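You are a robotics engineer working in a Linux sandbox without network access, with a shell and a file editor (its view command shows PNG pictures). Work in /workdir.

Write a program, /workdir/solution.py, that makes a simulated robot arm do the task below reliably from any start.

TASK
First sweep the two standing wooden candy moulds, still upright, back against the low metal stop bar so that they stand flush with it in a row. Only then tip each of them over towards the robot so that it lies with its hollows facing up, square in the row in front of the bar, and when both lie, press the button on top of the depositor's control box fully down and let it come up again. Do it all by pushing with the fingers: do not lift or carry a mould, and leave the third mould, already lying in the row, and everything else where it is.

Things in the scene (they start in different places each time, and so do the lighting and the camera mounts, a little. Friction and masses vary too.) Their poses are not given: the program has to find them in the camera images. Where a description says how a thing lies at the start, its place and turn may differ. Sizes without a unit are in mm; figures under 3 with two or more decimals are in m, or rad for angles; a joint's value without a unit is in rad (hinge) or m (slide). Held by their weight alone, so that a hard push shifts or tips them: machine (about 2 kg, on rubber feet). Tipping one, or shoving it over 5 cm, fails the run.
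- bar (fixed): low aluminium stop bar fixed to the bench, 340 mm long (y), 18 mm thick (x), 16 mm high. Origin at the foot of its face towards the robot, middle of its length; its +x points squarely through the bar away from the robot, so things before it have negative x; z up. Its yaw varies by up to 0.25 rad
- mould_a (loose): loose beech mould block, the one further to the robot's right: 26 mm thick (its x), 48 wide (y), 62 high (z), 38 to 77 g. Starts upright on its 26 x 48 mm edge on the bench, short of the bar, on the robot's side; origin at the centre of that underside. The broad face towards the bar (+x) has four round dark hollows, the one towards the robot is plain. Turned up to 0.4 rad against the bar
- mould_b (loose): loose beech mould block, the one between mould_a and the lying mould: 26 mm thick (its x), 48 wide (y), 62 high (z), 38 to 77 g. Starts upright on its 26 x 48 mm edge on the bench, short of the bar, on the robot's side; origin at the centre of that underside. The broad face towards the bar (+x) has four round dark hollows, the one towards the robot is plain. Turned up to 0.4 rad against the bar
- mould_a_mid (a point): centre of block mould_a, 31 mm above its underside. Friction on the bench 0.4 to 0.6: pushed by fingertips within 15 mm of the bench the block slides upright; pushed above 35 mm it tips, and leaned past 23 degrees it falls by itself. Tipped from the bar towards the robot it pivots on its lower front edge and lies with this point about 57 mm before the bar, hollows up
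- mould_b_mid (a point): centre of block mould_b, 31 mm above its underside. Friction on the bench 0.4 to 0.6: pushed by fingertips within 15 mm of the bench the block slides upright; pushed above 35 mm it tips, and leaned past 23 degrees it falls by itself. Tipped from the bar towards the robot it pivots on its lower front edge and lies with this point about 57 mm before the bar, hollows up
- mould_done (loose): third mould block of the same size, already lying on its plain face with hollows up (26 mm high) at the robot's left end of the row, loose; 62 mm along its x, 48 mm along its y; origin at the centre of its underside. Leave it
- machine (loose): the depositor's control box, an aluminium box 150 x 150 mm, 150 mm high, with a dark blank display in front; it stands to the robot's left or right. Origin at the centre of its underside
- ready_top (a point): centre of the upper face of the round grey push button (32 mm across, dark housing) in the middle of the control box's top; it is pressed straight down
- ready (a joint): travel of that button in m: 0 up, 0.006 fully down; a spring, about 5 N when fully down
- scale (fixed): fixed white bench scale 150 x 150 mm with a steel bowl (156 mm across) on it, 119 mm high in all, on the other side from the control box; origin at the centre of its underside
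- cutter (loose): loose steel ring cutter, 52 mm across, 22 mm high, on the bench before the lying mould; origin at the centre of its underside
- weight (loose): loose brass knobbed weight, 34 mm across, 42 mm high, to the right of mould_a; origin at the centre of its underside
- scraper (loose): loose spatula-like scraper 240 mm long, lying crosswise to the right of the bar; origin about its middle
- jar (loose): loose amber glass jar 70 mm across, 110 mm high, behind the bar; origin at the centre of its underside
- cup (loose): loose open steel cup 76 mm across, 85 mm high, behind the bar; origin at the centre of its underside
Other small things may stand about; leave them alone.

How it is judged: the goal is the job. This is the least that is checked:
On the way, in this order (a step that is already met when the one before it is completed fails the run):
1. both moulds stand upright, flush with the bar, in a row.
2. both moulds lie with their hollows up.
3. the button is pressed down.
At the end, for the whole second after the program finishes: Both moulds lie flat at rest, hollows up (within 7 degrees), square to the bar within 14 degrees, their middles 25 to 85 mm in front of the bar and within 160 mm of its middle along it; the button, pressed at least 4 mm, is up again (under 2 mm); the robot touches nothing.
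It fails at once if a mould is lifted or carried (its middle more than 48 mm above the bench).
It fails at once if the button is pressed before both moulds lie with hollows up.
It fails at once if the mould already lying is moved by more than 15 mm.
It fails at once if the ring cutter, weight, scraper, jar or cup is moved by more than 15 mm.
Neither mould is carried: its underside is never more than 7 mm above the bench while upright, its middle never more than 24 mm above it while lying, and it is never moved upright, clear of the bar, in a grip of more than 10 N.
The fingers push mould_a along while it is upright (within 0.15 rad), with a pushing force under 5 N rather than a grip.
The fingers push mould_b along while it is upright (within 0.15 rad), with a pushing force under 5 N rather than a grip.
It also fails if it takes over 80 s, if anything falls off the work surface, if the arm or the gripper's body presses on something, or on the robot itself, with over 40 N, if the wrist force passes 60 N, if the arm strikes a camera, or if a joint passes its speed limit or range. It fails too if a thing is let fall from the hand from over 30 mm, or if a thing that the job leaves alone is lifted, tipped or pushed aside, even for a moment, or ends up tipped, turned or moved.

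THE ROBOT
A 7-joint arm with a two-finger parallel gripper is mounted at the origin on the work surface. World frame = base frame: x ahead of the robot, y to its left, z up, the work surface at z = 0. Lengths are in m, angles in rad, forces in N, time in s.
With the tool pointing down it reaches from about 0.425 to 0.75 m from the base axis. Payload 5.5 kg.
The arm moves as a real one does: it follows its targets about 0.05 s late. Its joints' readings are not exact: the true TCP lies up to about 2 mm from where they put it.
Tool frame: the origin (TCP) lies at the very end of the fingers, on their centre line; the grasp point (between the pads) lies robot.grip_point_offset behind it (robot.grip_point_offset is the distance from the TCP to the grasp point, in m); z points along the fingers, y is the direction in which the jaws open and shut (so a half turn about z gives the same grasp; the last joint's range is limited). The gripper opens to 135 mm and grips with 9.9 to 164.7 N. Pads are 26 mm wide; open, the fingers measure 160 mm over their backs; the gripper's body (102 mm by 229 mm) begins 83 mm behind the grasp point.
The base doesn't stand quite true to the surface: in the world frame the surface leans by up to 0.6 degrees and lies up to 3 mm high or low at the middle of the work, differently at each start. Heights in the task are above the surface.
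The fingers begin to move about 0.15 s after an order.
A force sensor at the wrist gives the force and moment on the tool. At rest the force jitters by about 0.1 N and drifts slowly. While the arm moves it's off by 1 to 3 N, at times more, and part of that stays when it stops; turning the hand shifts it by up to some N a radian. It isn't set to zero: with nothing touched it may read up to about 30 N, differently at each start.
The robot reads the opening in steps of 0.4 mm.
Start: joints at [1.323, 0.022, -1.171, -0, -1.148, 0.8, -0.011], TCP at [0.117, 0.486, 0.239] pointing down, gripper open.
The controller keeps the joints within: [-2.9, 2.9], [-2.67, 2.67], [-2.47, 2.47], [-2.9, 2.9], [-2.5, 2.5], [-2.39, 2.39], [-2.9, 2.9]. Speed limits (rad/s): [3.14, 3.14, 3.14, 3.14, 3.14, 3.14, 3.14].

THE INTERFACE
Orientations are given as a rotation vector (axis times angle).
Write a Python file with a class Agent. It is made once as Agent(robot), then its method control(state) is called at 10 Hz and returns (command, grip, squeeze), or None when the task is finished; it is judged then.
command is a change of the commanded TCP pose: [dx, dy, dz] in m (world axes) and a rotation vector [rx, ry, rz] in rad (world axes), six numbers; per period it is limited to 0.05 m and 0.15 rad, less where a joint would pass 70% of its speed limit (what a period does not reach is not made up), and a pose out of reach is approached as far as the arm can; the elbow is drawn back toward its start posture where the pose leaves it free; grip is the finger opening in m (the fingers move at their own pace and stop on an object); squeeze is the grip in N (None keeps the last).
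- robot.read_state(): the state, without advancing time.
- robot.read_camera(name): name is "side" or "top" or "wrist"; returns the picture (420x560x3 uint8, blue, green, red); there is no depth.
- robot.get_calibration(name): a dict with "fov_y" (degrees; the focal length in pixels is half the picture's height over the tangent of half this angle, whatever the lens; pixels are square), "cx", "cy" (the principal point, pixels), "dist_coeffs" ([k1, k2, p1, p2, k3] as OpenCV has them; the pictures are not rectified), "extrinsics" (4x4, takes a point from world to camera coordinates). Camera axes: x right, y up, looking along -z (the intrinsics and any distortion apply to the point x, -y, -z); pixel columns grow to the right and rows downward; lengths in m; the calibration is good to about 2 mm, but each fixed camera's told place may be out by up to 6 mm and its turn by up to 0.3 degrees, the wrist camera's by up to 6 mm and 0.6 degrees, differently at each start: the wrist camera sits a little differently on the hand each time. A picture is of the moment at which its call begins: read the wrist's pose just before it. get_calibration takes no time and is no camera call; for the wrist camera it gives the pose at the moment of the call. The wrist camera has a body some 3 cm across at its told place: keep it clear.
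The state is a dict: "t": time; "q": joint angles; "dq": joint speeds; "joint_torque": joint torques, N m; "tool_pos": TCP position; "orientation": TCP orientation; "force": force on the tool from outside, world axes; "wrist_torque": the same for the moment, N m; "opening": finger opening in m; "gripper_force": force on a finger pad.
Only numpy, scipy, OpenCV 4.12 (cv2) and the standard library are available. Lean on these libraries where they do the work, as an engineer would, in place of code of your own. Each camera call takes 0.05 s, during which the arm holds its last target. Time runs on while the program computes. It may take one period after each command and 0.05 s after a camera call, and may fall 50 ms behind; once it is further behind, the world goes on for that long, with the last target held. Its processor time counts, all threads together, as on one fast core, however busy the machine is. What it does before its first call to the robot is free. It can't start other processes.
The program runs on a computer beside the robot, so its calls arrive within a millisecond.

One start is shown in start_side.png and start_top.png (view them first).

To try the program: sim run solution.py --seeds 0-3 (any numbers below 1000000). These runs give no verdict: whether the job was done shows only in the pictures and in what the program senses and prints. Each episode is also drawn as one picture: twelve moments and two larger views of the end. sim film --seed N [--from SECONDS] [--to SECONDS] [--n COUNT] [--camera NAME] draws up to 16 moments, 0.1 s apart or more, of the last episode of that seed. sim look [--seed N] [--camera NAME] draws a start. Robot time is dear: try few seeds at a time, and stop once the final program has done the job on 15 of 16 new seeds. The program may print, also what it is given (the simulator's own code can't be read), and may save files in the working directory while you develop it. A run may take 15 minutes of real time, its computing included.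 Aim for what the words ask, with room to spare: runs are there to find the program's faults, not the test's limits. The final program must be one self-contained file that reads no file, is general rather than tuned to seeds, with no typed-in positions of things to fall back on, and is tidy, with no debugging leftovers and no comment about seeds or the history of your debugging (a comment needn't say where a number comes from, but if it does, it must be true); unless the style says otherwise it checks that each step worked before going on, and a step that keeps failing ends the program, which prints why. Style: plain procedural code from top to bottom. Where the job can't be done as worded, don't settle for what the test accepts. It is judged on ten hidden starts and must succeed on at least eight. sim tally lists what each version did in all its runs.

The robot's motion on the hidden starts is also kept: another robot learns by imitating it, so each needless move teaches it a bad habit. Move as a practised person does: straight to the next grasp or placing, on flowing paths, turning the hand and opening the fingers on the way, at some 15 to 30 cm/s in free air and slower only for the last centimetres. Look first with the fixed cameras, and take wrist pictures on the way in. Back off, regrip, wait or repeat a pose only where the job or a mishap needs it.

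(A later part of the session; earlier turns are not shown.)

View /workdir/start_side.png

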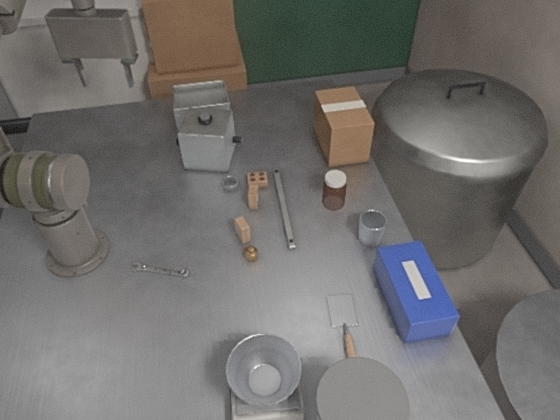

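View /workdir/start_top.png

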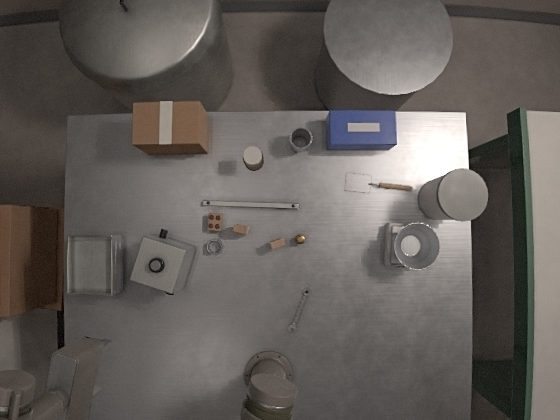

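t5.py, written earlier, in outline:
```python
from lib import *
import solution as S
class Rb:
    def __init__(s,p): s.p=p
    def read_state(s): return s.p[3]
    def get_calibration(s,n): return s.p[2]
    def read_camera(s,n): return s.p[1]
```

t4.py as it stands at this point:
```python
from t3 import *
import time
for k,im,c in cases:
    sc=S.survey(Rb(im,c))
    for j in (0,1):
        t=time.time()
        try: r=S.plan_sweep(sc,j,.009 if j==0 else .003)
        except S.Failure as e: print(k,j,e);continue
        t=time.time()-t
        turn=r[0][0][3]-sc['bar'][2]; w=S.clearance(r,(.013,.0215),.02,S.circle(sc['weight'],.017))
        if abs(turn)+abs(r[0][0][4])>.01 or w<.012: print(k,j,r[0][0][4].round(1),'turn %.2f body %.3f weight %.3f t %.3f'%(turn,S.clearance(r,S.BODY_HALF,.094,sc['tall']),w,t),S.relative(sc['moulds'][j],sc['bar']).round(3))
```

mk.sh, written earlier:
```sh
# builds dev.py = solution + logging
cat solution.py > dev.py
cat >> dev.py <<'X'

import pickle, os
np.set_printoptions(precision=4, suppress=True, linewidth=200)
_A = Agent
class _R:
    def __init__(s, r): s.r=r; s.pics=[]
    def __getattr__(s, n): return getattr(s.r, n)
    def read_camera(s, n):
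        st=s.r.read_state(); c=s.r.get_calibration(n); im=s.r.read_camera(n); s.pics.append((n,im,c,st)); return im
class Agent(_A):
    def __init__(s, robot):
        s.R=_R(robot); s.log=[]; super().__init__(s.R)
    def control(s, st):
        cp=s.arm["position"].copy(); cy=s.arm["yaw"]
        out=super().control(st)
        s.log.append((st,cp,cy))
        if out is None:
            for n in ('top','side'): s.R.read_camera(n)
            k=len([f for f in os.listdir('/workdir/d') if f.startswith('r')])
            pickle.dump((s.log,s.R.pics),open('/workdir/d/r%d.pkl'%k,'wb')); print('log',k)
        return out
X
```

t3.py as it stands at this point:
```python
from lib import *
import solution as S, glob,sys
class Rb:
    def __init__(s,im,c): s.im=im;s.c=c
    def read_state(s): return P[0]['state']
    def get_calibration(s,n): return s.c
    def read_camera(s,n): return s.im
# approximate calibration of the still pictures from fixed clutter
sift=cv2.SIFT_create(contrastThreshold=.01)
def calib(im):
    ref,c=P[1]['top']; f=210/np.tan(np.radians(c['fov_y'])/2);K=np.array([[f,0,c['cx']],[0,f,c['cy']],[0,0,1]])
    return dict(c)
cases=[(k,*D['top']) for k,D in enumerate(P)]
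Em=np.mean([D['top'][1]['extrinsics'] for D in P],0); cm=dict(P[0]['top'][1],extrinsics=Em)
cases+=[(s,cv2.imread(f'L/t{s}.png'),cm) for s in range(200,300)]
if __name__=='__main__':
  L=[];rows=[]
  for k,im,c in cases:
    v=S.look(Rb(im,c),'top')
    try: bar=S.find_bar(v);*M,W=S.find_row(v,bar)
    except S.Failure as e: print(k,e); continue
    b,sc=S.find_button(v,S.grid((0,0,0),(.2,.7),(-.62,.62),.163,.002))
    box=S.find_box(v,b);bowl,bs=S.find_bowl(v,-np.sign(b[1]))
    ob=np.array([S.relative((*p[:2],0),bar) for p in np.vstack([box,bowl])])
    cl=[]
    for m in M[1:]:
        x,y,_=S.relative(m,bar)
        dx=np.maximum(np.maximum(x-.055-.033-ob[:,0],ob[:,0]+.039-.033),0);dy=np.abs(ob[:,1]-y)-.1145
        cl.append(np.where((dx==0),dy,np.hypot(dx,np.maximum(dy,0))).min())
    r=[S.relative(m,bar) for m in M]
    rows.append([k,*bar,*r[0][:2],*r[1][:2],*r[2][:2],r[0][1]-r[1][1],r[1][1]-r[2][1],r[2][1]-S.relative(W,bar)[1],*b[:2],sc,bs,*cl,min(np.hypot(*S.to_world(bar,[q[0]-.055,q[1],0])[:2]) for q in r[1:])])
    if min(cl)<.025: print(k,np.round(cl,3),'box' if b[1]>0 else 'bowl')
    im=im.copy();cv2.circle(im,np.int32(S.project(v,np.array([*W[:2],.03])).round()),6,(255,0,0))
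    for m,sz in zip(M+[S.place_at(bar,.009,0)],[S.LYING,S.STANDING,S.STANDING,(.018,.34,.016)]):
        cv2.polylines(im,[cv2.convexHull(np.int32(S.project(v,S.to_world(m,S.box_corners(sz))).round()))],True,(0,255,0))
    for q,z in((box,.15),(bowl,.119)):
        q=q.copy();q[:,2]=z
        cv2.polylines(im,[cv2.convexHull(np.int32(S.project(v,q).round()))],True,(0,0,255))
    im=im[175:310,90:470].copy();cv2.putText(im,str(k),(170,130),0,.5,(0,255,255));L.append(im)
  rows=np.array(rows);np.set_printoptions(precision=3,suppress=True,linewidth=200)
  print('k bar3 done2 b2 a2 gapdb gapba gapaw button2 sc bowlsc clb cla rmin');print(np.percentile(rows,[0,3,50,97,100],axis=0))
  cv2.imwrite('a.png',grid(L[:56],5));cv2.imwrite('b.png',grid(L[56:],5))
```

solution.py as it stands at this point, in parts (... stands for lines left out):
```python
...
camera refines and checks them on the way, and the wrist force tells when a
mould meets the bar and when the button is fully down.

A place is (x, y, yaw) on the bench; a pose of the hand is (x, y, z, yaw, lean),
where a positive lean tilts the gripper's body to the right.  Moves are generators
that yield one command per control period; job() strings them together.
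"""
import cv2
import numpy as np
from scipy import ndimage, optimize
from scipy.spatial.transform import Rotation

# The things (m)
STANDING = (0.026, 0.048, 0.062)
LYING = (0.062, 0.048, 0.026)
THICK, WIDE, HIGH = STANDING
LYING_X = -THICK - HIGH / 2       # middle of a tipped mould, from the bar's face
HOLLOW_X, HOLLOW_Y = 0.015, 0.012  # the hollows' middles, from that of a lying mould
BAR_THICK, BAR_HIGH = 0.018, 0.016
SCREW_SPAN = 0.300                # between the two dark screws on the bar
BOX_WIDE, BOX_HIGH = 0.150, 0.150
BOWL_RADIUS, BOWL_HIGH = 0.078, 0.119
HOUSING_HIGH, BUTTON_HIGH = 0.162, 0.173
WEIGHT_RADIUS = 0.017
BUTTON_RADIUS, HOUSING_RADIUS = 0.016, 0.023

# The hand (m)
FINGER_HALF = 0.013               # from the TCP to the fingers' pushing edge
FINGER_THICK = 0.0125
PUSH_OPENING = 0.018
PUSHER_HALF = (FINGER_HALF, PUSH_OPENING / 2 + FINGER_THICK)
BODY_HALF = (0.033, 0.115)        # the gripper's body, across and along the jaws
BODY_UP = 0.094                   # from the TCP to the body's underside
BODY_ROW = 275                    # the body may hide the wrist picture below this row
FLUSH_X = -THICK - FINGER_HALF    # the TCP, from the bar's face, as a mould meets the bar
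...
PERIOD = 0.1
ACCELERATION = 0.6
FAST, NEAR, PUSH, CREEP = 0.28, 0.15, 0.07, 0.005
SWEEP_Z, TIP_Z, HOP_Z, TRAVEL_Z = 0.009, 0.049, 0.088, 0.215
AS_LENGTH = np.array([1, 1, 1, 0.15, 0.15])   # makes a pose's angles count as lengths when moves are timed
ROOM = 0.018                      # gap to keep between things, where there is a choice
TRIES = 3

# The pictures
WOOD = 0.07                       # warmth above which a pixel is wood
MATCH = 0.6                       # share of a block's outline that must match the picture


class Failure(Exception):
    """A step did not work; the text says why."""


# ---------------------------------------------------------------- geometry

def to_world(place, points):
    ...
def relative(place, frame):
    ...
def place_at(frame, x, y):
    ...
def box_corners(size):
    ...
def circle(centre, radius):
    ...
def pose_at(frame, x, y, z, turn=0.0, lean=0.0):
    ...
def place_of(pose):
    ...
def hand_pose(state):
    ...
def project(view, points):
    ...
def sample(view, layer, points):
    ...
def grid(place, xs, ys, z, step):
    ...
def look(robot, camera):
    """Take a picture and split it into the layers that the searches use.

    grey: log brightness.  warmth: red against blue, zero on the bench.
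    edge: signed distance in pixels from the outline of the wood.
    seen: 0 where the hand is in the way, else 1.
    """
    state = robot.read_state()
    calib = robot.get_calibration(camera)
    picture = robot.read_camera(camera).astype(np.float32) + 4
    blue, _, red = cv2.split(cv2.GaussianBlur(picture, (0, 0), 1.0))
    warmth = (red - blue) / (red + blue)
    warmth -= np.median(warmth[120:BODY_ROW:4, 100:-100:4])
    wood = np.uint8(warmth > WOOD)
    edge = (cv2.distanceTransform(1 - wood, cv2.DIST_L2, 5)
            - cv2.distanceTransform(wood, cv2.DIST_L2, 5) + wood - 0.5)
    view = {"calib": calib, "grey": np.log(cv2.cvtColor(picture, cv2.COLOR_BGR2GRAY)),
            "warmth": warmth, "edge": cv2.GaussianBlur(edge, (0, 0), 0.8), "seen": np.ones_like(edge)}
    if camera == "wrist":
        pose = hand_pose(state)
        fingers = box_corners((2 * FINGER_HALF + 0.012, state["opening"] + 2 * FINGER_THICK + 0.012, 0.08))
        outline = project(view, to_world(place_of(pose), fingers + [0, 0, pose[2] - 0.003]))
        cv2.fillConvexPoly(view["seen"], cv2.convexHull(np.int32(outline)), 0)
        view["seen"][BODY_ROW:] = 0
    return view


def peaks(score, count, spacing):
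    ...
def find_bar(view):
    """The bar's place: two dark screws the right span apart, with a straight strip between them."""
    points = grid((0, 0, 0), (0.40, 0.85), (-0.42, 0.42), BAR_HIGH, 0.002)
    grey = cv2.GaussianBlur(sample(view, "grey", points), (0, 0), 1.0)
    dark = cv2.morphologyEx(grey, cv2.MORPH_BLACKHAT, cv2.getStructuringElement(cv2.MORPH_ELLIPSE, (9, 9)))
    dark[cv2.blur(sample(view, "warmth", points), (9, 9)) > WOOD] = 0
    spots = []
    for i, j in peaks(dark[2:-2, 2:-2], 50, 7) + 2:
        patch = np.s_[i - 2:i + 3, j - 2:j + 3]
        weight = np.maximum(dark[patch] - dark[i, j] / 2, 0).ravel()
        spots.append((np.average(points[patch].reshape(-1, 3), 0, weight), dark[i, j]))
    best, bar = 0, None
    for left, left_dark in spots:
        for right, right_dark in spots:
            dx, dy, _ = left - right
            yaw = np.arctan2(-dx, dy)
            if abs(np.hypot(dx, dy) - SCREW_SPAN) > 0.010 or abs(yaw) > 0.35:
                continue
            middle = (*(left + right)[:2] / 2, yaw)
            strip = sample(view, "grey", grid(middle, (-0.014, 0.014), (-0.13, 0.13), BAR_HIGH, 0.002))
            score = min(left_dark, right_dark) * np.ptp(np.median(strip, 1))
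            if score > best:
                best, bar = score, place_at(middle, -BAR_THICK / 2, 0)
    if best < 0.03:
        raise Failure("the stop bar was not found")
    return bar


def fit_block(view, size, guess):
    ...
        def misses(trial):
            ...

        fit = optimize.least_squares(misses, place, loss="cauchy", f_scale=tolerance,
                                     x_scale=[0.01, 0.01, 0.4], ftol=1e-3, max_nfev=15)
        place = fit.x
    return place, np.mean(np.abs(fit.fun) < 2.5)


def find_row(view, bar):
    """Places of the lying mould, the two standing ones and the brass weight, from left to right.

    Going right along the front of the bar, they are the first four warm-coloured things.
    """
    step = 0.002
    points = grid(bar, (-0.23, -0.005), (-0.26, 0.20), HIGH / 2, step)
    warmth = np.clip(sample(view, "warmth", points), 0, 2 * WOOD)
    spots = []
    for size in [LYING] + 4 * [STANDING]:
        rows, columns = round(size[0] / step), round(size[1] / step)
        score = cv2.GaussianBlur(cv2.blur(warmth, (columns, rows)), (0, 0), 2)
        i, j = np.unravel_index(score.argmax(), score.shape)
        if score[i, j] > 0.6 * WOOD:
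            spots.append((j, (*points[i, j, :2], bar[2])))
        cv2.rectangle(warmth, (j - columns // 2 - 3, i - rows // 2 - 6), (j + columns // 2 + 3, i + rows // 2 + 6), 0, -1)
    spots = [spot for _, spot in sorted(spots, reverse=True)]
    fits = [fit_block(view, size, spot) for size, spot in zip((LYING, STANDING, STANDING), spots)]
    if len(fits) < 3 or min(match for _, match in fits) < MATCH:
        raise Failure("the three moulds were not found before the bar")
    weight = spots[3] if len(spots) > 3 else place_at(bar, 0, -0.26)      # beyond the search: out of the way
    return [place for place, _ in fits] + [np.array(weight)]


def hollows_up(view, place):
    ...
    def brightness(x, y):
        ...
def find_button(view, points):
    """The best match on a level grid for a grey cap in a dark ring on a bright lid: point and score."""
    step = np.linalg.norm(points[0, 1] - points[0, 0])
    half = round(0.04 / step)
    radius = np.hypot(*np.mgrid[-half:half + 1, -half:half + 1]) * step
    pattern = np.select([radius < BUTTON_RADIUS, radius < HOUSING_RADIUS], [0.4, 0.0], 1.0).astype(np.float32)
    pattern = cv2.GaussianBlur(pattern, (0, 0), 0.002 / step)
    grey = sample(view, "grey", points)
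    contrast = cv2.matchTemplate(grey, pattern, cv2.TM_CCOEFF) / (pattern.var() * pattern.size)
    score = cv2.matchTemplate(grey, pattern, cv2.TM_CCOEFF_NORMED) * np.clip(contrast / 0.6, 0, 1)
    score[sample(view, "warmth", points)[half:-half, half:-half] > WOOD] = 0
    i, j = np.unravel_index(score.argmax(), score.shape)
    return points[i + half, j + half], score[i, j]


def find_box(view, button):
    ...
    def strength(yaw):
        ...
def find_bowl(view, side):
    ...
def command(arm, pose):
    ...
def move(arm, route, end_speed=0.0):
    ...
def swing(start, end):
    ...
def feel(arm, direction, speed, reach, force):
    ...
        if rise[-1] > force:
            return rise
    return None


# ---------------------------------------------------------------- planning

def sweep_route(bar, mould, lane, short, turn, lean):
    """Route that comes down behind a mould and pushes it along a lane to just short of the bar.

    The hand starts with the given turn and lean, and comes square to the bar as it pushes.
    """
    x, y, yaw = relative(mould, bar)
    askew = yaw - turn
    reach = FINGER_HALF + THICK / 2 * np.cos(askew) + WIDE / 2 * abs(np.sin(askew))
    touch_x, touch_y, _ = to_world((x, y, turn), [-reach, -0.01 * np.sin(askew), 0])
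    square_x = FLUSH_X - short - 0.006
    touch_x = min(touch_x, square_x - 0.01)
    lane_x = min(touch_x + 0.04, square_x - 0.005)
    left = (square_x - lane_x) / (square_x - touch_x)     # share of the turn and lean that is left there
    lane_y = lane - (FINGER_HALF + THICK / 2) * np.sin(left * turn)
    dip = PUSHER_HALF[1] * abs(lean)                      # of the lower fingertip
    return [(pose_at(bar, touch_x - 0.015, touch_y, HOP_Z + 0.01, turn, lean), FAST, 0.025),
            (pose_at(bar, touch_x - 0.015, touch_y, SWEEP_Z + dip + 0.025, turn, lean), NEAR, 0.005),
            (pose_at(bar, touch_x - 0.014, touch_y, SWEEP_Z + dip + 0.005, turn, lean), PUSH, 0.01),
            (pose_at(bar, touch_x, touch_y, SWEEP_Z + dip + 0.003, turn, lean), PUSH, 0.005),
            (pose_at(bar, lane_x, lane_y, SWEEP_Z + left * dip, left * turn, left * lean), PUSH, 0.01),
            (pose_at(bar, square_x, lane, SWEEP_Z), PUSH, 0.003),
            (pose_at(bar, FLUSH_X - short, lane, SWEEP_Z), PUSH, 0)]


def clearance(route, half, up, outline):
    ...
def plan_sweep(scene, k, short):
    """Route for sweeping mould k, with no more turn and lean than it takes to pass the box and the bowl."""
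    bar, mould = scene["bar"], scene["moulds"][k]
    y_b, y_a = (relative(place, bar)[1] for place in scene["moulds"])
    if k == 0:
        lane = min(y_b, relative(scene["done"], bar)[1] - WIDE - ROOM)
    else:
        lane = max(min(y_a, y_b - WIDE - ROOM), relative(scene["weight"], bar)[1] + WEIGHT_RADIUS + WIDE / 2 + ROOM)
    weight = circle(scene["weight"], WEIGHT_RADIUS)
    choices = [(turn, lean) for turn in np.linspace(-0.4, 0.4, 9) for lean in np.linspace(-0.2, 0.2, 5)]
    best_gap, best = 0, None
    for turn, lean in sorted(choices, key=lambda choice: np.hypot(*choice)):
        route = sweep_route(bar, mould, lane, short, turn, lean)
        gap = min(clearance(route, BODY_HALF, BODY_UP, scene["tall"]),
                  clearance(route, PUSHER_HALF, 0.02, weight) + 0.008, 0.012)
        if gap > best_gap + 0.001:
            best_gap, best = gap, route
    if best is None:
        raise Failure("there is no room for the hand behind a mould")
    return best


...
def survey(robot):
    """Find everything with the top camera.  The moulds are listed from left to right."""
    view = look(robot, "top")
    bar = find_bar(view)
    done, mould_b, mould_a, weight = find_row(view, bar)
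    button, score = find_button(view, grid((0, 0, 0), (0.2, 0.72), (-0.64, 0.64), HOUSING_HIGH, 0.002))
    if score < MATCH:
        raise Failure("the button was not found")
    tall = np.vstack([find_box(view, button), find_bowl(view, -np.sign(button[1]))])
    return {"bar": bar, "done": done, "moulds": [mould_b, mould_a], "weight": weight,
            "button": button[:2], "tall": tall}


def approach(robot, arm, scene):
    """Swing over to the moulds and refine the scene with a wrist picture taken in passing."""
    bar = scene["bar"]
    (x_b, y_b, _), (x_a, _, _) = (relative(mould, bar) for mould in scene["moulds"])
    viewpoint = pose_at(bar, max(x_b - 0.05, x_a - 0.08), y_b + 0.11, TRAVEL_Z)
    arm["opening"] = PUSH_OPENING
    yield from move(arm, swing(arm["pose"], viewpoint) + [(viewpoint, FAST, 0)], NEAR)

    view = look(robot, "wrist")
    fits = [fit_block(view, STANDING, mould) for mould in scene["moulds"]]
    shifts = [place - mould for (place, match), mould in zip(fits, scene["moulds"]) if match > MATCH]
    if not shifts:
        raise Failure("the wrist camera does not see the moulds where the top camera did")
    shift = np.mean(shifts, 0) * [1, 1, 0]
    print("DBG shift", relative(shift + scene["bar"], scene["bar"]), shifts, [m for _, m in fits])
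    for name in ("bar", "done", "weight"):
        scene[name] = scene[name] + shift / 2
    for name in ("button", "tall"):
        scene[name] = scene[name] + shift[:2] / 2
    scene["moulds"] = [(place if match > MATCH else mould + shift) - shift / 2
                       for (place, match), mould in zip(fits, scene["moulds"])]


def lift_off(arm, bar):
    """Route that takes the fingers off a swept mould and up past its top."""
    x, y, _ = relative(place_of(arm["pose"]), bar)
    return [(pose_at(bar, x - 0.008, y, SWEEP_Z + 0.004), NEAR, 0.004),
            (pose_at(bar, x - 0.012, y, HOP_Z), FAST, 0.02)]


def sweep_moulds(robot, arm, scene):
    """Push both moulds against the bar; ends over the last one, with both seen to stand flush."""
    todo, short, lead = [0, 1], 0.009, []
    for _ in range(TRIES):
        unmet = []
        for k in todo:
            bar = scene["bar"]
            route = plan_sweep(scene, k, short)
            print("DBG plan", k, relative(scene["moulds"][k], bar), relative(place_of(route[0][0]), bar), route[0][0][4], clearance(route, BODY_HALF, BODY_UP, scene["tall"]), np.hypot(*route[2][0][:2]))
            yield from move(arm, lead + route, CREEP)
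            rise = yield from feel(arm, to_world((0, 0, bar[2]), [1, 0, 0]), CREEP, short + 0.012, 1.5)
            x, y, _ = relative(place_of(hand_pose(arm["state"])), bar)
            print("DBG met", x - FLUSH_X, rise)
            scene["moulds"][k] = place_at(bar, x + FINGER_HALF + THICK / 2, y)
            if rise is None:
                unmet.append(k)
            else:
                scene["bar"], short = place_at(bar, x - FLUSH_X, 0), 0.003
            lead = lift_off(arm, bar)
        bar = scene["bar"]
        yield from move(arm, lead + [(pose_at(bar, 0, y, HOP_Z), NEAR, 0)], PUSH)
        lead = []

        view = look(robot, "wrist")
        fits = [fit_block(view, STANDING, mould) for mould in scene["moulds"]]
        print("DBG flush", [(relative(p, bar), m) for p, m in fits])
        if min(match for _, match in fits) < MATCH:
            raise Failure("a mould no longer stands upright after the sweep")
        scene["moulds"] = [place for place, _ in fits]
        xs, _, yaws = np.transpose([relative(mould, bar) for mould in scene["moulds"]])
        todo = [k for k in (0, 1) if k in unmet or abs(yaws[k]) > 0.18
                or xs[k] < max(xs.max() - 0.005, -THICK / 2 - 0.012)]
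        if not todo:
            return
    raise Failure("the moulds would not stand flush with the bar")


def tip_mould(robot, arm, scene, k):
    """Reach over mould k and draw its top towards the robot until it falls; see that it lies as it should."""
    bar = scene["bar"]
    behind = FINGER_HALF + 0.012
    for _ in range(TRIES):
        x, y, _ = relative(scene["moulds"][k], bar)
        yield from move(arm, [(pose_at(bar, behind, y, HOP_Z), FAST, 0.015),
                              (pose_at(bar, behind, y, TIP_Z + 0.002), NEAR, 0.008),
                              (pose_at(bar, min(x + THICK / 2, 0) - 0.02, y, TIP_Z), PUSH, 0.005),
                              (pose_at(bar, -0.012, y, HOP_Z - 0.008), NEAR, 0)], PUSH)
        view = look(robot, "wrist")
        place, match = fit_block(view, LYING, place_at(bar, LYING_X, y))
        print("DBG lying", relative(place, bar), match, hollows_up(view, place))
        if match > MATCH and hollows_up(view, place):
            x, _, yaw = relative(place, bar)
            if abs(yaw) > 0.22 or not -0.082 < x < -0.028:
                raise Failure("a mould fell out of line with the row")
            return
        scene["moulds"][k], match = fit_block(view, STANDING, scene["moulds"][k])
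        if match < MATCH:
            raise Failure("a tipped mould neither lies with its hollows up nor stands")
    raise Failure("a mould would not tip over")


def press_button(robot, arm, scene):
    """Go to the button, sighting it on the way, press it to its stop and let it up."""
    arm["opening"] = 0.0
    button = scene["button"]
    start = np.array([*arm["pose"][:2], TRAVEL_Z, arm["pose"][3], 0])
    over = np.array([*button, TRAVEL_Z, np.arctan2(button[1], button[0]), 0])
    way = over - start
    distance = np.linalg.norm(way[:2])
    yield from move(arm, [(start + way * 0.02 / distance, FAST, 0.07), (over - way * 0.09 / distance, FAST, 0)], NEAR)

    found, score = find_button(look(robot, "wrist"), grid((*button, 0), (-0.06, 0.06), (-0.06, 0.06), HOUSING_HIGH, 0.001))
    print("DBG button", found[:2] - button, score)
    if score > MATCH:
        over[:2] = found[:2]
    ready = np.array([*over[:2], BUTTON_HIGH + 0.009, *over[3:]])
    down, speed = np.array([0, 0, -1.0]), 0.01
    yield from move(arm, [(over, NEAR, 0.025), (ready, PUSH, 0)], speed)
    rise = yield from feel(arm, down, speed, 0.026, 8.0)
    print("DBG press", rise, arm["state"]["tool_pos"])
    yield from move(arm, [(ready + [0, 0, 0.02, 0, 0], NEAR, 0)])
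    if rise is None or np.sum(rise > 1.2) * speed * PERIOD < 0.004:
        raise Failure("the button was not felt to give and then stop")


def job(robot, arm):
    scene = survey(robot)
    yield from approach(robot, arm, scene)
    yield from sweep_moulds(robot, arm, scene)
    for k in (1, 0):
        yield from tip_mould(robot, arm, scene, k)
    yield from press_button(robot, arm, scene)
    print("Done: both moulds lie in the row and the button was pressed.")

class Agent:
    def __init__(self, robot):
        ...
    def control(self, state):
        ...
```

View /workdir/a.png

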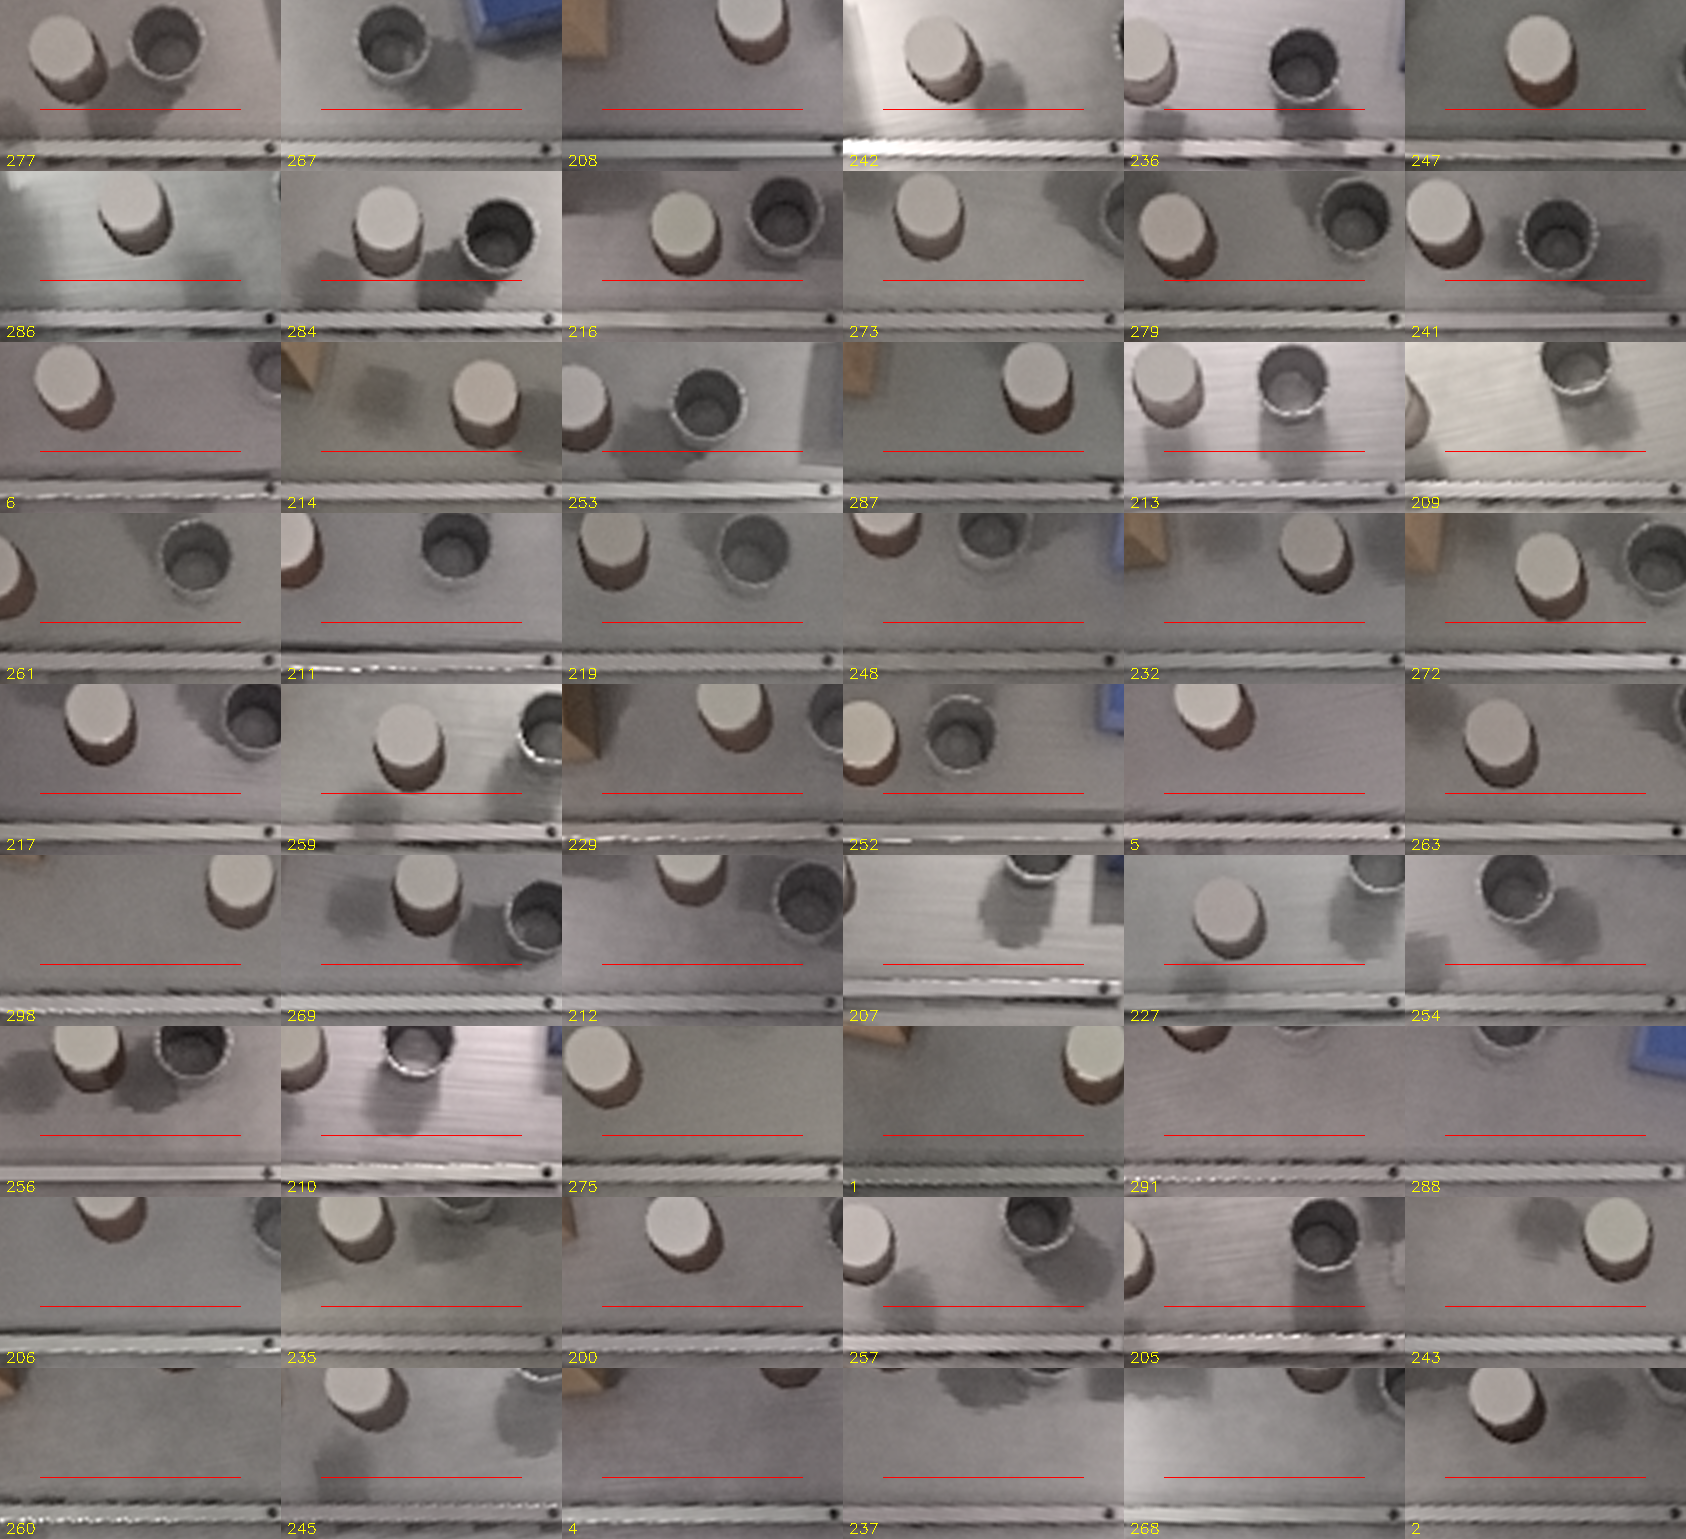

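```bash
cd /workdir; python3 - <<'E'
s=open('solution.py').read()
def rep(a,b,n=1):
    global s
    assert s.count(a)>=1,a
    s=s.replace(a,b)
rep('''    dark = cv2.morphologyEx(grey, cv2.MORPH_BLACKHAT, cv2.getStructuringElement(cv2.MORPH_ELLIPSE, (9, 9)))
''','''    dark = np.minimum(*(cv2.morphologyEx(grey, cv2.MORPH_BLACKHAT, np.ones(shape)) for shape in ((1, 11), (11, 1))))
''')
rep('''            strip = sample(view, "grey", grid(middle, (-0.014, 0.014), (-0.13, 0.13), BAR_HIGH, 0.002))
            score = min(left_dark, right_dark) * np.ptp(np.median(strip, 1))
''','''            strip = np.median(sample(view, "grey", grid(middle, (-0.014, 0.014), (-0.13, 0.13), BAR_HIGH, 0.002)), 1)
            score = min(left_dark, right_dark) * min(np.ptp(strip[:6]), np.ptp(strip[-6:]))
''')
rep('''    if best < 0.03:''','''    print("DBG bar", best)
    if best < 0.02:''')
rep("with a straight strip between them","with a straight edge on either side")
rep('''    warmth = (red - blue) / (red + blue)
''','''    warmth = (red - blue) / cv2.GaussianBlur(red + blue, (0, 0), 1.5)     # colour is less sharp than brightness
''')
a=s.index("    radius = np.hypot(*np.mgrid[-half");b=s.index("    pattern = cv2.GaussianBlur")
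s=s[:a]+'''    ray = points.mean((0, 1)) - np.linalg.inv(view["calib"]["extrinsics"])[:3, 3]
    offsets = grid((0, 0, 0), (-half * step, half * step), (-half * step, half * step), 0, step)
    pattern = np.ones(offsets.shape[:2], np.float32)
    for z, radius, shade in ((BOX_HIGH, HOUSING_RADIUS, 0), (HOUSING_HIGH, HOUSING_RADIUS, 0), (BUTTON_HIGH, BUTTON_RADIUS, 0.4)):
        parallax = ray[:2] / ray[2] * (points[0, 0, 2] - z)
        pattern[np.linalg.norm(offsets[..., :2] - parallax, axis=2) < radius] = shade
'''+s[b:]
rep("HOUSING_HIGH, BUTTON_HIGH = 0.162","HOUSING_HIGH, BUTTON_HIGH = 0.160")
open('solution.py','w').write(s)
E
sed -i 's/bowl,bs=S.find_bowl(v,-np.sign(b\[1\]))/bowl=S.find_bowl(v,-np.sign(b[1]));bs=0/; s/q=q.copy();q\[:,2\]=z/q=np.c_[q,0*q[:,0]+z]/' t3.py
python3 t3.py > o.txt; grep "DBG bar" o.txt | sort -k3 -n | head -4; grep -v DBG o.txt| tail -7
cat > t7.py <<'E'
from t5 import *
import io,contextlib
np.set_printoptions(precision=4,suppress=True)
for k in (1,2,3,4,6,7,8):
    log,pics=load(k);w=[p for p in pics if p[0]=='wrist'];top=[p for p in pics if p[0]=='top'][0]
    with contextlib.redirect_stdout(io.StringIO()): sc=S.survey(Rb(top))
    bar=sc['bar'];v=S.look(Rb(w[0]),'wrist')
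    f=[S.fit_block(v,S.STANDING,m) for m in sc['moulds']]
    print(k,[(S.relative(p,bar)-S.relative(m,bar),round(float(q),2)) for (p,q),m in zip(f,sc['moulds'])])
    v=S.look(Rb(w[1]),'wrist')
    f=[S.fit_block(v,S.STANDING,S.place_at(bar,-.013,S.relative(p,bar)[1])) for p,_ in f]
    print('   flush',[(S.relative(p,bar),round(float(q),2)) for p,q in f])
    b,q=S.find_button(S.look(Rb(w[4]),'wrist'),S.grid((*sc['button'],0),(-.06,.06),(-.06,.06),.16,.001));print('   button',b[:2]-sc['button'],q,b)
E
python3 t7.py
```

```text
DBG bar 0.059855234
DBG bar 0.067638956
DBG bar 0.08317618
DBG bar 0.09796782
297 [0.182 0.018] box
k bar3 done2 b2 a2 gapdb gapba gapaw button2 sc bowlsc clb cla rmin
[[  0.      0.528  -0.151  -0.265  -0.063   0.114  -0.142   0.01   -0.144  -0.107   0.057   0.061   0.044   0.322  -0.516   0.747   0.     -0.015  -0.098   0.368]
 [  3.33    0.54   -0.109  -0.238  -0.061   0.116  -0.138   0.011  -0.137  -0.103   0.065   0.067   0.061   0.337  -0.489   0.776   0.      0.015  -0.005   0.388]
 [243.5     0.636   0.01   -0.008  -0.057   0.123  -0.1     0.031  -0.1    -0.075   0.091   0.104   0.096   0.418   0.291   0.874   0.      0.101   0.124   0.479]
 [295.67    0.718   0.127   0.224  -0.053   0.13   -0.064   0.055  -0.066  -0.048   0.115   0.148   0.131   0.569   0.401   0.937   0.      0.192   0.216   0.566]
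 [299.      0.727   0.146   0.27   -0.052   0.131  -0.06    0.058  -0.06   -0.046   0.119   0.154   0.132   0.592   0.424   0.953   0.      0.21    0.229   0.574]]
1 [(array([-0.0002,  0.0051,  0.0055]), 1.0), (array([0.0007, 0.0042, 0.0578]), 1.0)]
   flush [(array([-0.0168,  0.0205, -0.1031]), 0.98), (array([-0.0167, -0.0766, -0.0612]), 0.92)]
   button [-0.007  0.003] 0.7971177 [0.509 0.357 0.16 ]
2 [(array([ 0.0047, -0.0139,  0.1338]), 1.0), (array([ 0.006 , -0.0143,  0.2146]), 1.0)]
   flush [(array([-0.0117, -0.0016, -0.0324]), 1.0), (array([-0.0113, -0.0909,  0.0076]), 1.0)]
   button [ 0.002 -0.015] 0.7901296 [ 0.48  -0.477  0.16 ]
3 [(array([0.0001, 0.002 , 0.124 ]), 1.0), (array([0.0027, 0.0018, 0.2181]), 0.87)]
   flush [(array([-0.0148,  0.0336, -0.0188]), 1.0), (array([-0.0133, -0.0816,  0.0203]), 1.0)]
   button [0.005 0.   ] 0.8072309 [ 0.449 -0.39   0.16 ]
4 [(array([-0.0038,  0.0008, -0.1155]), 1.0), (array([-0.0051,  0.0029, -0.1051]), 1.0)]
   flush [(array([-0.0175,  0.0354, -0.0386]), 1.0), (array([-0.0174, -0.0646, -0.0359]), 1.0)]
   button [-0.002 -0.001] 0.7481833 [ 0.424 -0.283  0.16 ]
6 [(array([ 0.0061, -0.0009,  0.0767]), 1.0), (array([0.005 , 0.0015, 0.0022]), 0.88)]
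   flush [(array([-0.0119,  0.01  , -0.0639]), 1.0), (array([-0.0113, -0.1044, -0.1042]), 1.0)]
   button [ 0.001 -0.002] 0.70078456 [0.355 0.332 0.16 ]
7 [(array([-0.0079,  0.0007, -0.1338]), 1.0), (array([-0.0072,  0.0044,  0.05  ]), 0.92)]
   flush [(array([-0.0209,  0.0547, -0.0244]), 1.0), (array([-0.0201, -0.0823,  0.0327]), 1.0)]
   button [-0.008  0.   ] 0.85971427 [0.396 0.398 0.16 ]
8 [(array([0.0023, 0.0133, 0.0408]), 0.98), (array([0.0046, 0.0143, 0.1064]), 1.0)]
   flush [(array([-0.011 ,  0.0537, -0.0493]), 1.0), (array([-0.0085, -0.0573, -0.106 ]), 0.89)]
   button [0.005 0.01 ] 0.8188729 [ 0.443 -0.346  0.16 ]
```

```bash
cd /workdir; python3 - <<'E'
s=open('solution.py').read()
def rep(a,b,n=1):
    global s
    assert s.count(a)>=1,a
    s=s.replace(a,b)
rep('    print("DBG bar", best)\n','')
rep("def sweep_route(bar, mould, lane, short, turn, lean):","def sweep_route(bar, mould, lane, short, run_up, turn, lean):")
rep("touch_x - 0.015","touch_x - run_up");rep("touch_x - 0.014","touch_x - run_up")
rep("    The hand starts with the given turn and lean, and comes square to the bar as it pushes.","    The hand comes down run_up behind the mould with the given turn and lean, and comes\n    square to the bar as it pushes.")
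rep('''    choices = [(turn, lean) for turn in np.linspace(-0.4, 0.4, 9) for lean in np.linspace(-0.2, 0.2, 5)]
    best_gap, best = 0, None
    for turn, lean in sorted(choices, key=lambda choice: np.hypot(*choice)):
        route = sweep_route(bar, mould, lane, short, turn, lean)
''','''    angles = sorted(itertools.product(np.linspace(-0.4, 0.4, 9), np.linspace(-0.2, 0.2, 5)), key=np.linalg.norm)
    run_ups = (0.005 + short, 0.002 + short)
    best_gap, best = 0, None
    for run_up, (turn, lean) in itertools.product(run_ups, angles):
        route = sweep_route(bar, mould, lane, short, run_up, turn, lean)
''')
rep("run_ups = (0.005 + short, 0.002 + short)","run_ups = (short + 0.007, short + 0.001)")
rep("import cv2\n","import itertools\n\nimport cv2\n")
a=s.index("def approach(");b=s.index("def lift_off")
s=s[:a]+'''def shift_scene(scene, shift):
    """Correct the places of all the things by the same (x, y)."""
    for name in ("bar", "done", "moulds", "weight", "button", "tall"):
        scene[name][..., :2] += shift


def approach(robot, arm, scene):
    """Swing over to the moulds and refine the scene with a wrist picture taken in passing."""
    bar, moulds = scene["bar"], scene["moulds"]
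    (x_b, y_b, _), (x_a, _, _) = (relative(mould, bar) for mould in moulds)
    viewpoint = pose_at(bar, max(x_b - 0.05, x_a - 0.08), y_b + 0.11, TRAVEL_Z)
    arm["opening"] = PUSH_OPENING
    yield from move(arm, swing(arm["pose"], viewpoint) + [(viewpoint, FAST, 0)], NEAR)

    places, matches = fit_standing(look(robot, "wrist"), moulds)
    seen = matches > MATCH
    if not seen.any():
        raise Failure("the wrist camera does not see the moulds where the top camera did")
    shift = np.mean((places - moulds)[seen, :2], 0)
    print("DBG shift", relative(np.r_[shift, 0] + scene["bar"], scene["bar"]), matches)
    moulds[seen] = places[seen] - [*shift, 0]
    shift_scene(scene, WRIST_TRUST * shift)


'''+s[b:]
rep('"moulds": [mould_b, mould_a], "weight": weight,\n            "button": button[:2]','"moulds": np.array([mould_b, mould_a]), "weight": weight,\n            "button": button[:2]')
rep("def find_row(",'''def fit_standing(view, guesses):
    """Places of standing moulds near these guesses, and how well each matches."""
    places, matches = zip(*(fit_block(view, STANDING, guess) for guess in guesses))
    return np.array(places), np.array(matches)


def find_row(''')
rep("must match the picture\n","must match the picture\nWRIST_TRUST = 0.7                 # weight of the wrist camera against the top one\n")
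a=s.index("def sweep_moulds(");b=s.index("def tip_mould")
s=s[:a]+'''def sweep_moulds(robot, arm, scene):
    """Push both moulds against the bar; ends over the last one, with both seen to stand flush."""
    bar, moulds = scene["bar"], scene["moulds"]
    forward = to_world((0, 0, bar[2]), [1, 0, 0])
    short = 0.010                 # how far the bar may be from where it is thought to be
    todo = [0, 1]
    for _ in range(TRIES):
        leave, unmet = [], []
        for k in todo:
            route = plan_sweep(scene, k, short)
            print("DBG plan", k, relative(scene["moulds"][k], bar), relative(place_of(route[0][0]), bar), route[0][0][4], clearance(route, BODY_HALF, BODY_UP, scene["tall"]), np.hypot(*route[2][0][:2]))
            yield from move(arm, leave + plan_sweep(scene, k, short), CREEP)
            rise = yield from feel(arm, forward, CREEP, short + 0.012, 1.5)
            x, y, _ = relative(place_of(hand_pose(arm["state"])), bar)
            print("DBG met", x - FLUSH_X, None if rise is None else (rise[-1], rise[:-3].max()))
            pushed_to = place_at(bar, x + FINGER_HALF + THICK / 2, y)
            if rise is None:
                unmet.append(k)
            else:
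                shift_scene(scene, (x - FLUSH_X) * forward[:2])
                short = 0.003
            moulds[k] = pushed_to
            leave = lift_off(arm, bar)
        yield from move(arm, leave + [(pose_at(bar, 0.008, y, HOP_Z), NEAR, 0)], PUSH)

        moulds[:], matches = fit_standing(look(robot, "wrist"), moulds)
        print("DBG flush", [relative(p, bar) for p in moulds], matches)
        if matches.min() < MATCH:
            raise Failure("a mould no longer stands upright after the sweep")
        xs, _, yaws = np.transpose([relative(mould, bar) for mould in moulds])
        row_x = max(xs.max() - 0.005, -THICK / 2 - 0.013)
        todo = [k for k in (0, 1) if k in unmet or xs[k] < row_x or abs(yaws[k]) > 0.2]
        if not todo:
            return
    raise Failure("the moulds would not stand flush with the bar")


'''+s[b:]
rep("behind = FINGER_HALF + 0.012","behind = FINGER_HALF + 0.008")
a=s.index("def press_button(");b=s.index("def job")
s=s[:a]+'''def press_button(robot, arm, scene):
    """Go to the button, sighting it on the way, press it to its stop and let it up."""
    arm["opening"] = 0.0
    button, speed = scene["button"], 0.01
    start = np.array([*arm["pose"][:2], TRAVEL_Z, arm["pose"][3], 0])
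    over = np.array([*button, TRAVEL_Z, np.arctan2(button[1], button[0]), 0])
    way = (over - start) / np.linalg.norm(button - start[:2])
    viewpoint = over - 0.09 * way
    leave = [(start + 0.02 * way, FAST, 0.07)]
    for _ in range(TRIES):
        yield from move(arm, leave + [(viewpoint, FAST, 0)], NEAR)
        leave = []
        area = grid((*button, 0), (-0.06, 0.06), (-0.06, 0.06), HOUSING_HIGH, 0.001)
        found, score = find_button(look(robot, "wrist"), area)
        print("DBG button", found[:2] - button, score)
        if score > MATCH:
            over[:2] = found[:2]
        ready = np.array([*over[:2], BUTTON_HIGH + 0.008, *over[3:]])
        yield from move(arm, [(over, NEAR, 0.025), (ready, PUSH, 0)], speed)
        rise = yield from feel(arm, np.array([0, 0, -1.0]), speed, 0.026, 8.0)
        print("DBG press", np.sum(rise > 1.2), arm["state"]["tool_pos"])
        yield from move(arm, [(ready + [0, 0, 0.02, 0, 0], NEAR, 0)])
        if rise is not None and np.sum(rise > 1.2) * speed * PERIOD >= 0.004:     # it gave on its spring, then stopped
            return
    raise Failure("the button was not felt to give and then stop")


'''+s[b:]
open('solution.py','w').write(s)
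E
sed -i '/_side/,$d' mk.sh; tail -5 mk.sh; sed -i 's/s.R.read_camera("side"); super/super/' mk.sh
cat >> t4.py <<'E'
rs=[]
for k,im,c in cases:
    sc=S.survey(Rb(im,c)); y=[S.relative(q,sc['bar'])[1] for q in (sc['done'],*sc['moulds'],sc['weight'])]
    rs.append((k,min(np.hypot(*m[:2]) for m in sc['moulds']),*-np.diff(y),-np.hypot(*sc['bar'][:2]),-np.hypot(*sc['button']),np.hypot(*sc['button'])))
rs=np.array(rs)
for j in range(1,8): print(j,[(int(r[0]),round(float(r[j]),3)) for r in rs[np.argsort(rs[:,j])[:4]]])
E
sed -i 's/.009 if/.010 if/' t4.py; python3 t4.py
```

```text
            for n in ("wrist","top"): s.R.read_camera(n)
            k=len([f for f in os.listdir('/workdir/d') if f.startswith('r')])
            pickle.dump((s.log,s.R.pics),open('/workdir/d/r%d.pkl'%k,'wb')); print('log',k)
        return out
X
4 0 0.2 turn 0.00 body 0.011 weight 0.191 t 0.016 [-0.136  0.055 -0.04 ]
210 1 -0.2 turn -0.10 body 0.013 weight 0.059 t 0.016 [-0.141 -0.074  0.05 ]
244 1 0.0 turn 0.10 body 0.013 weight 0.007 t 0.016 [-0.122 -0.106 -0.133]
245 0 0.0 turn -0.10 body 0.017 weight 0.151 t 0.017 [-0.122  0.02  -0.155]
262 1 -0.1 turn 0.10 body 0.014 weight 0.026 t 0.016 [-0.071 -0.105  0.108]
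1 [(230, 0.423), (222, 0.429), (266, 0.434), (204, 0.442)]
2 [(201, 0.057), (258, 0.063), (0, 0.064), (228, 0.065)]
3 [(217, 0.061), (216, 0.061), (286, 0.066), (259, 0.066)]
4 [(244, 0.044), (297, 0.053), (240, 0.057), (226, 0.061)]
5 [(208, -0.736), (267, -0.732), (277, -0.728), (242, -0.72)]
6 [(242, -0.73), (213, -0.709), (295, -0.701), (273, -0.694)]
7 [(230, 0.423), (229, 0.442), (272, 0.451), (262, 0.46)]
```

```bash
cd /workdir; sh mk.sh; sim run dev.py --seeds 230,208,201,244,217,242; sim tally | tail -2
```

```text
seed 230: ran (24.67 s, 0.07 s of it while the program computed)
  peaks (forces smoothed over 0.04 s; joint_speed as a share of its limit): {'wrist_N': 18.23, 'joint_speed': 0.2}
  printed:
    DBG shift [-0.0019 -0.0032  0.    ] [1. 1.]
    DBG plan 0 [-0.1148  0.0501 -0.3277] [-0.1648  0.0534  0.    ] 0.0 0.02460406921322507 0.37310917781723707
    DBG met -0.0039371683214295475 (np.float64(1.708142415498231), np.float64(0.3285402053032396))
    DBG plan 1 [-0.1076 -0.0481  0.3492] [-0.1511 -0.0515  0.    ] 0.0 0.05494266989332962 0.39304800859057926
    DBG met 0.00014510959888455743 (np.float64(2.8673159547887535), np.float64(0.4194932663485158))
    DBG flush [array([-0.0126,  0.0454, -0.0247]), array([-0.0101, -0.0484, -0.0416])] [1. 1.]
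    DBG lying [-0.0555 -0.0477 -0.0092] 1.0 True
    DBG lying [-0.0563  0.0461 -0.0148] 1.0 True
    DBG button [0.001 0.   ] 0.87349707
    DBG press 7 [ 0.3329 -0.261   0.1608]
    Done: both moulds lie in the row and the button was pressed.
    log 10
seed 208: ran (24.49 s, 0.09 s of it while the program computed)
  peaks (forces smoothed over 0.04 s; joint_speed as a share of its limit): {'wrist_N': 9.35, 'joint_speed': 0.23}
  printed:
    DBG shift [-0.0025  0.0029  0.    ] [1. 1.]
    DBG plan 0 [-0.1181  0.0167  0.38  ] [-0.1691  0.013   0.    ] 0.0 0.0295089584480753 0.5343895821185316
    DBG met 0.0011994805325586805 (np.float64(2.840383488047891), np.float64(0.3625433203100705))
    DBG plan 1 [-0.0659 -0.0566  0.4223] [-0.1106 -0.0607  0.    ] 0.0 0.1010075229730276 0.5815801188827064
    DBG met 0.0004586635490283694 (np.float64(1.6222434579425489), np.float64(0.13360867414011413))
    DBG flush [array([-0.0154,  0.0212, -0.0465]), array([-0.0142, -0.0542, -0.017 ])] [1. 1.]
    DBG lying [-0.0593 -0.0538  0.0023] 1.0 True
    DBG lying [-0.0599  0.0207 -0.0071] 1.0 True
    DBG button [-0.005  0.005] 0.71905106
    DBG press 7 [0.3971 0.3473 0.1692]
    Done: both moulds lie in the row and the button was pressed.
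    log 12
seed 201: ran (23.99 s, 0.09 s of it while the program computed)
  peaks (forces smoothed over 0.04 s; joint_speed as a share of its limit): {'wrist_N': 9.23, 'joint_speed': 0.2}
  printed:
    DBG shift [-0.0034 -0.0034  0.    ] [1. 1.]
    DBG plan 0 [-0.0697  0.0558  0.068 ] [-0.1143  0.0551  0.    ] 0.0 0.02622227699270792 0.47573730150848903
    DBG met 0.0004080980046915206 (np.float64(1.772609994747763), np.float64(0.44631777662437755))
    DBG plan 1 [-0.0856 -0.0688  0.0667] [-0.1232 -0.0695  0.    ] 0.0 0.11998255661099842 0.44514435109741346
    DBG met 0.0004528090797190215 (np.float64(1.9144625853959112), np.float64(0.7850721648575694))
    DBG flush [array([-0.0163,  0.0433, -0.028 ]), array([-0.0148, -0.0744, -0.0199])] [1. 1.]
    DBG lying [-0.0595 -0.0741  0.001 ] 1.0 True
    DBG lying [-0.06    0.0461 -0.0098] 0.9833333333333333 True
    DBG button [-0.001  0.001] 0.8078743
    DBG press 7 [0.354  0.3707 0.1652]
    Done: both moulds lie in the row and the button was pressed.
    log 9
seed 244: ran (24.5 s, 0.1 s of it while the program computed)
  peaks (forces smoothed over 0.04 s; joint_speed as a share of its limit): {'wrist_N': 18.21, 'joint_speed': 0.21}
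  printed:
    DBG shift [0.0005 0.0107 0.    ] [1.     0.7667]
    DBG plan 0 [-0.0865  0.0349 -0.077 ] [-0.1313  0.0357  0.    ] 0.0 0.04445446267822663 0.4860585530149748
    DBG met -0.00265876209476891 (np.float64(2.7626300705757245), np.float64(0.20178625807172246))
    DBG plan 1 [-0.1215 -0.1073 -0.225 ] [-0.1587 -0.1074  0.1   ] 0.0 0.006480578916614542 0.5147231034029661
    DBG met 2.8664195010498494e-05 (np.float64(3.65813422800451), np.float64(0.8720293700730561))
    DBG flush [array([-0.0121,  0.0409, -0.0436]), array([-0.0099, -0.0896, -0.0188])] [1. 1.]
    DBG lying [-0.0555 -0.09    0.0108] 1.0 True
    DBG lying [-0.0556  0.0391 -0.0015] 1.0 True
    DBG button [ 0.004 -0.005] 0.83216625
    DBG press 7 [ 0.365  -0.3417  0.1713]
    Done: both moulds lie in the row and the button was pressed.
    log 11
seed 217: ran (23.95 s, 0.05 s of it while the program computed)
  peaks (forces smoothed over 0.04 s; joint_speed as a share of its limit): {'wrist_N': 11.68, 'joint_speed': 0.17}
  printed:
    DBG shift [ 0.0007 -0.0069  0.    ] [1. 1.]
    DBG plan 0 [-0.0668  0.0112  0.1854] [-0.114   0.0094  0.    ] 0.0 0.08307873457968686 0.5593328109087716
    DBG met -0.002144771524235041 (np.float64(2.07600327283888), np.float64(0.5942911450806754))
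    DBG plan 1 [-0.111  -0.0498  0.2045] [-0.1516 -0.0518  0.    ] 0.0 0.0956625167485583 0.5269124276426358
    DBG met -6.79848291052984e-05 (np.float64(2.1155506726467537), np.float64(0.5700278703460834))
    DBG flush [array([-0.0116,  0.0115, -0.053 ]), array([-0.0091, -0.0506,  0.0096])] [0.95 1.  ]
    DBG lying [-0.0545 -0.0512  0.0142] 0.9833333333333333 True
    DBG lying [-0.0547  0.0127  0.0062] 0.8833333333333333 True
    DBG button [-0.001  0.003] 0.8043954
    DBG press 7 [0.3956 0.2926 0.1663]
    Done: both moulds lie in the row and the button was pressed.
    log 13
seed 242: ran (26.06 s, 0.06 s of it while the program computed)
  peaks (forces smoothed over 0.04 s; joint_speed as a share of its limit): {'wrist_N': 13.39, 'joint_speed': 0.23}
  printed:
    DBG shift [-0.0043 -0.0049  0.    ] [0.9    0.8833]
    DBG plan 0 [-0.0833  0.0455 -0.1489] [-0.1297  0.047   0.    ] 0.0 0.08873798048558476 0.5935557489409702
    DBG met 0.0026175664949201483 (np.float64(1.7421617105181317), np.float64(0.8816573763373752))
    DBG plan 1 [-0.0855 -0.087   0.1614] [-0.1252 -0.0887  0.    ] 0.0 0.11581042109682724 0.5605126349171154
    DBG met -0.001163115087594313 (np.float64(2.3040070522464786), np.float64(0.28770457396064764))
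    DBG flush [array([-0.016 ,  0.0444, -0.1134]), array([-0.0164, -0.0882,  0.021 ])] [0.9333 0.88  ]
    DBG lying [-0.0615 -0.0882 -0.013 ] 1.0 True
    DBG lying [-0.0602  0.0431 -0.0093] 1.0 True
    DBG button [-0.007  0.004] 0.70515585
    DBG press 8 [ 0.5532 -0.4327  0.164 ]
    Done: both moulds lie in the row and the button was pressed.
    log 14
seed 201 drawn, picture: /workdir/pics/film_28_201.png
seed 208 drawn, picture: /workdir/pics/film_28_208.png
seed 217 drawn, picture: /workdir/pics/film_28_217.png
seed 230 drawn, picture: /workdir/pics/film_28_230.png
seed 242 drawn, picture: /workdir/pics/film_28_242.png
seed 244 drawn, picture: /workdir/pics/film_28_244.png
6 run
version 6, dev.py: 6 runs, on seeds 201,208,217,230,242,244; peak wrist force 18 N, highest fall 0 mm, largest shift of a thing to be left alone 0 mm
The program as it stands hasn't run.
```

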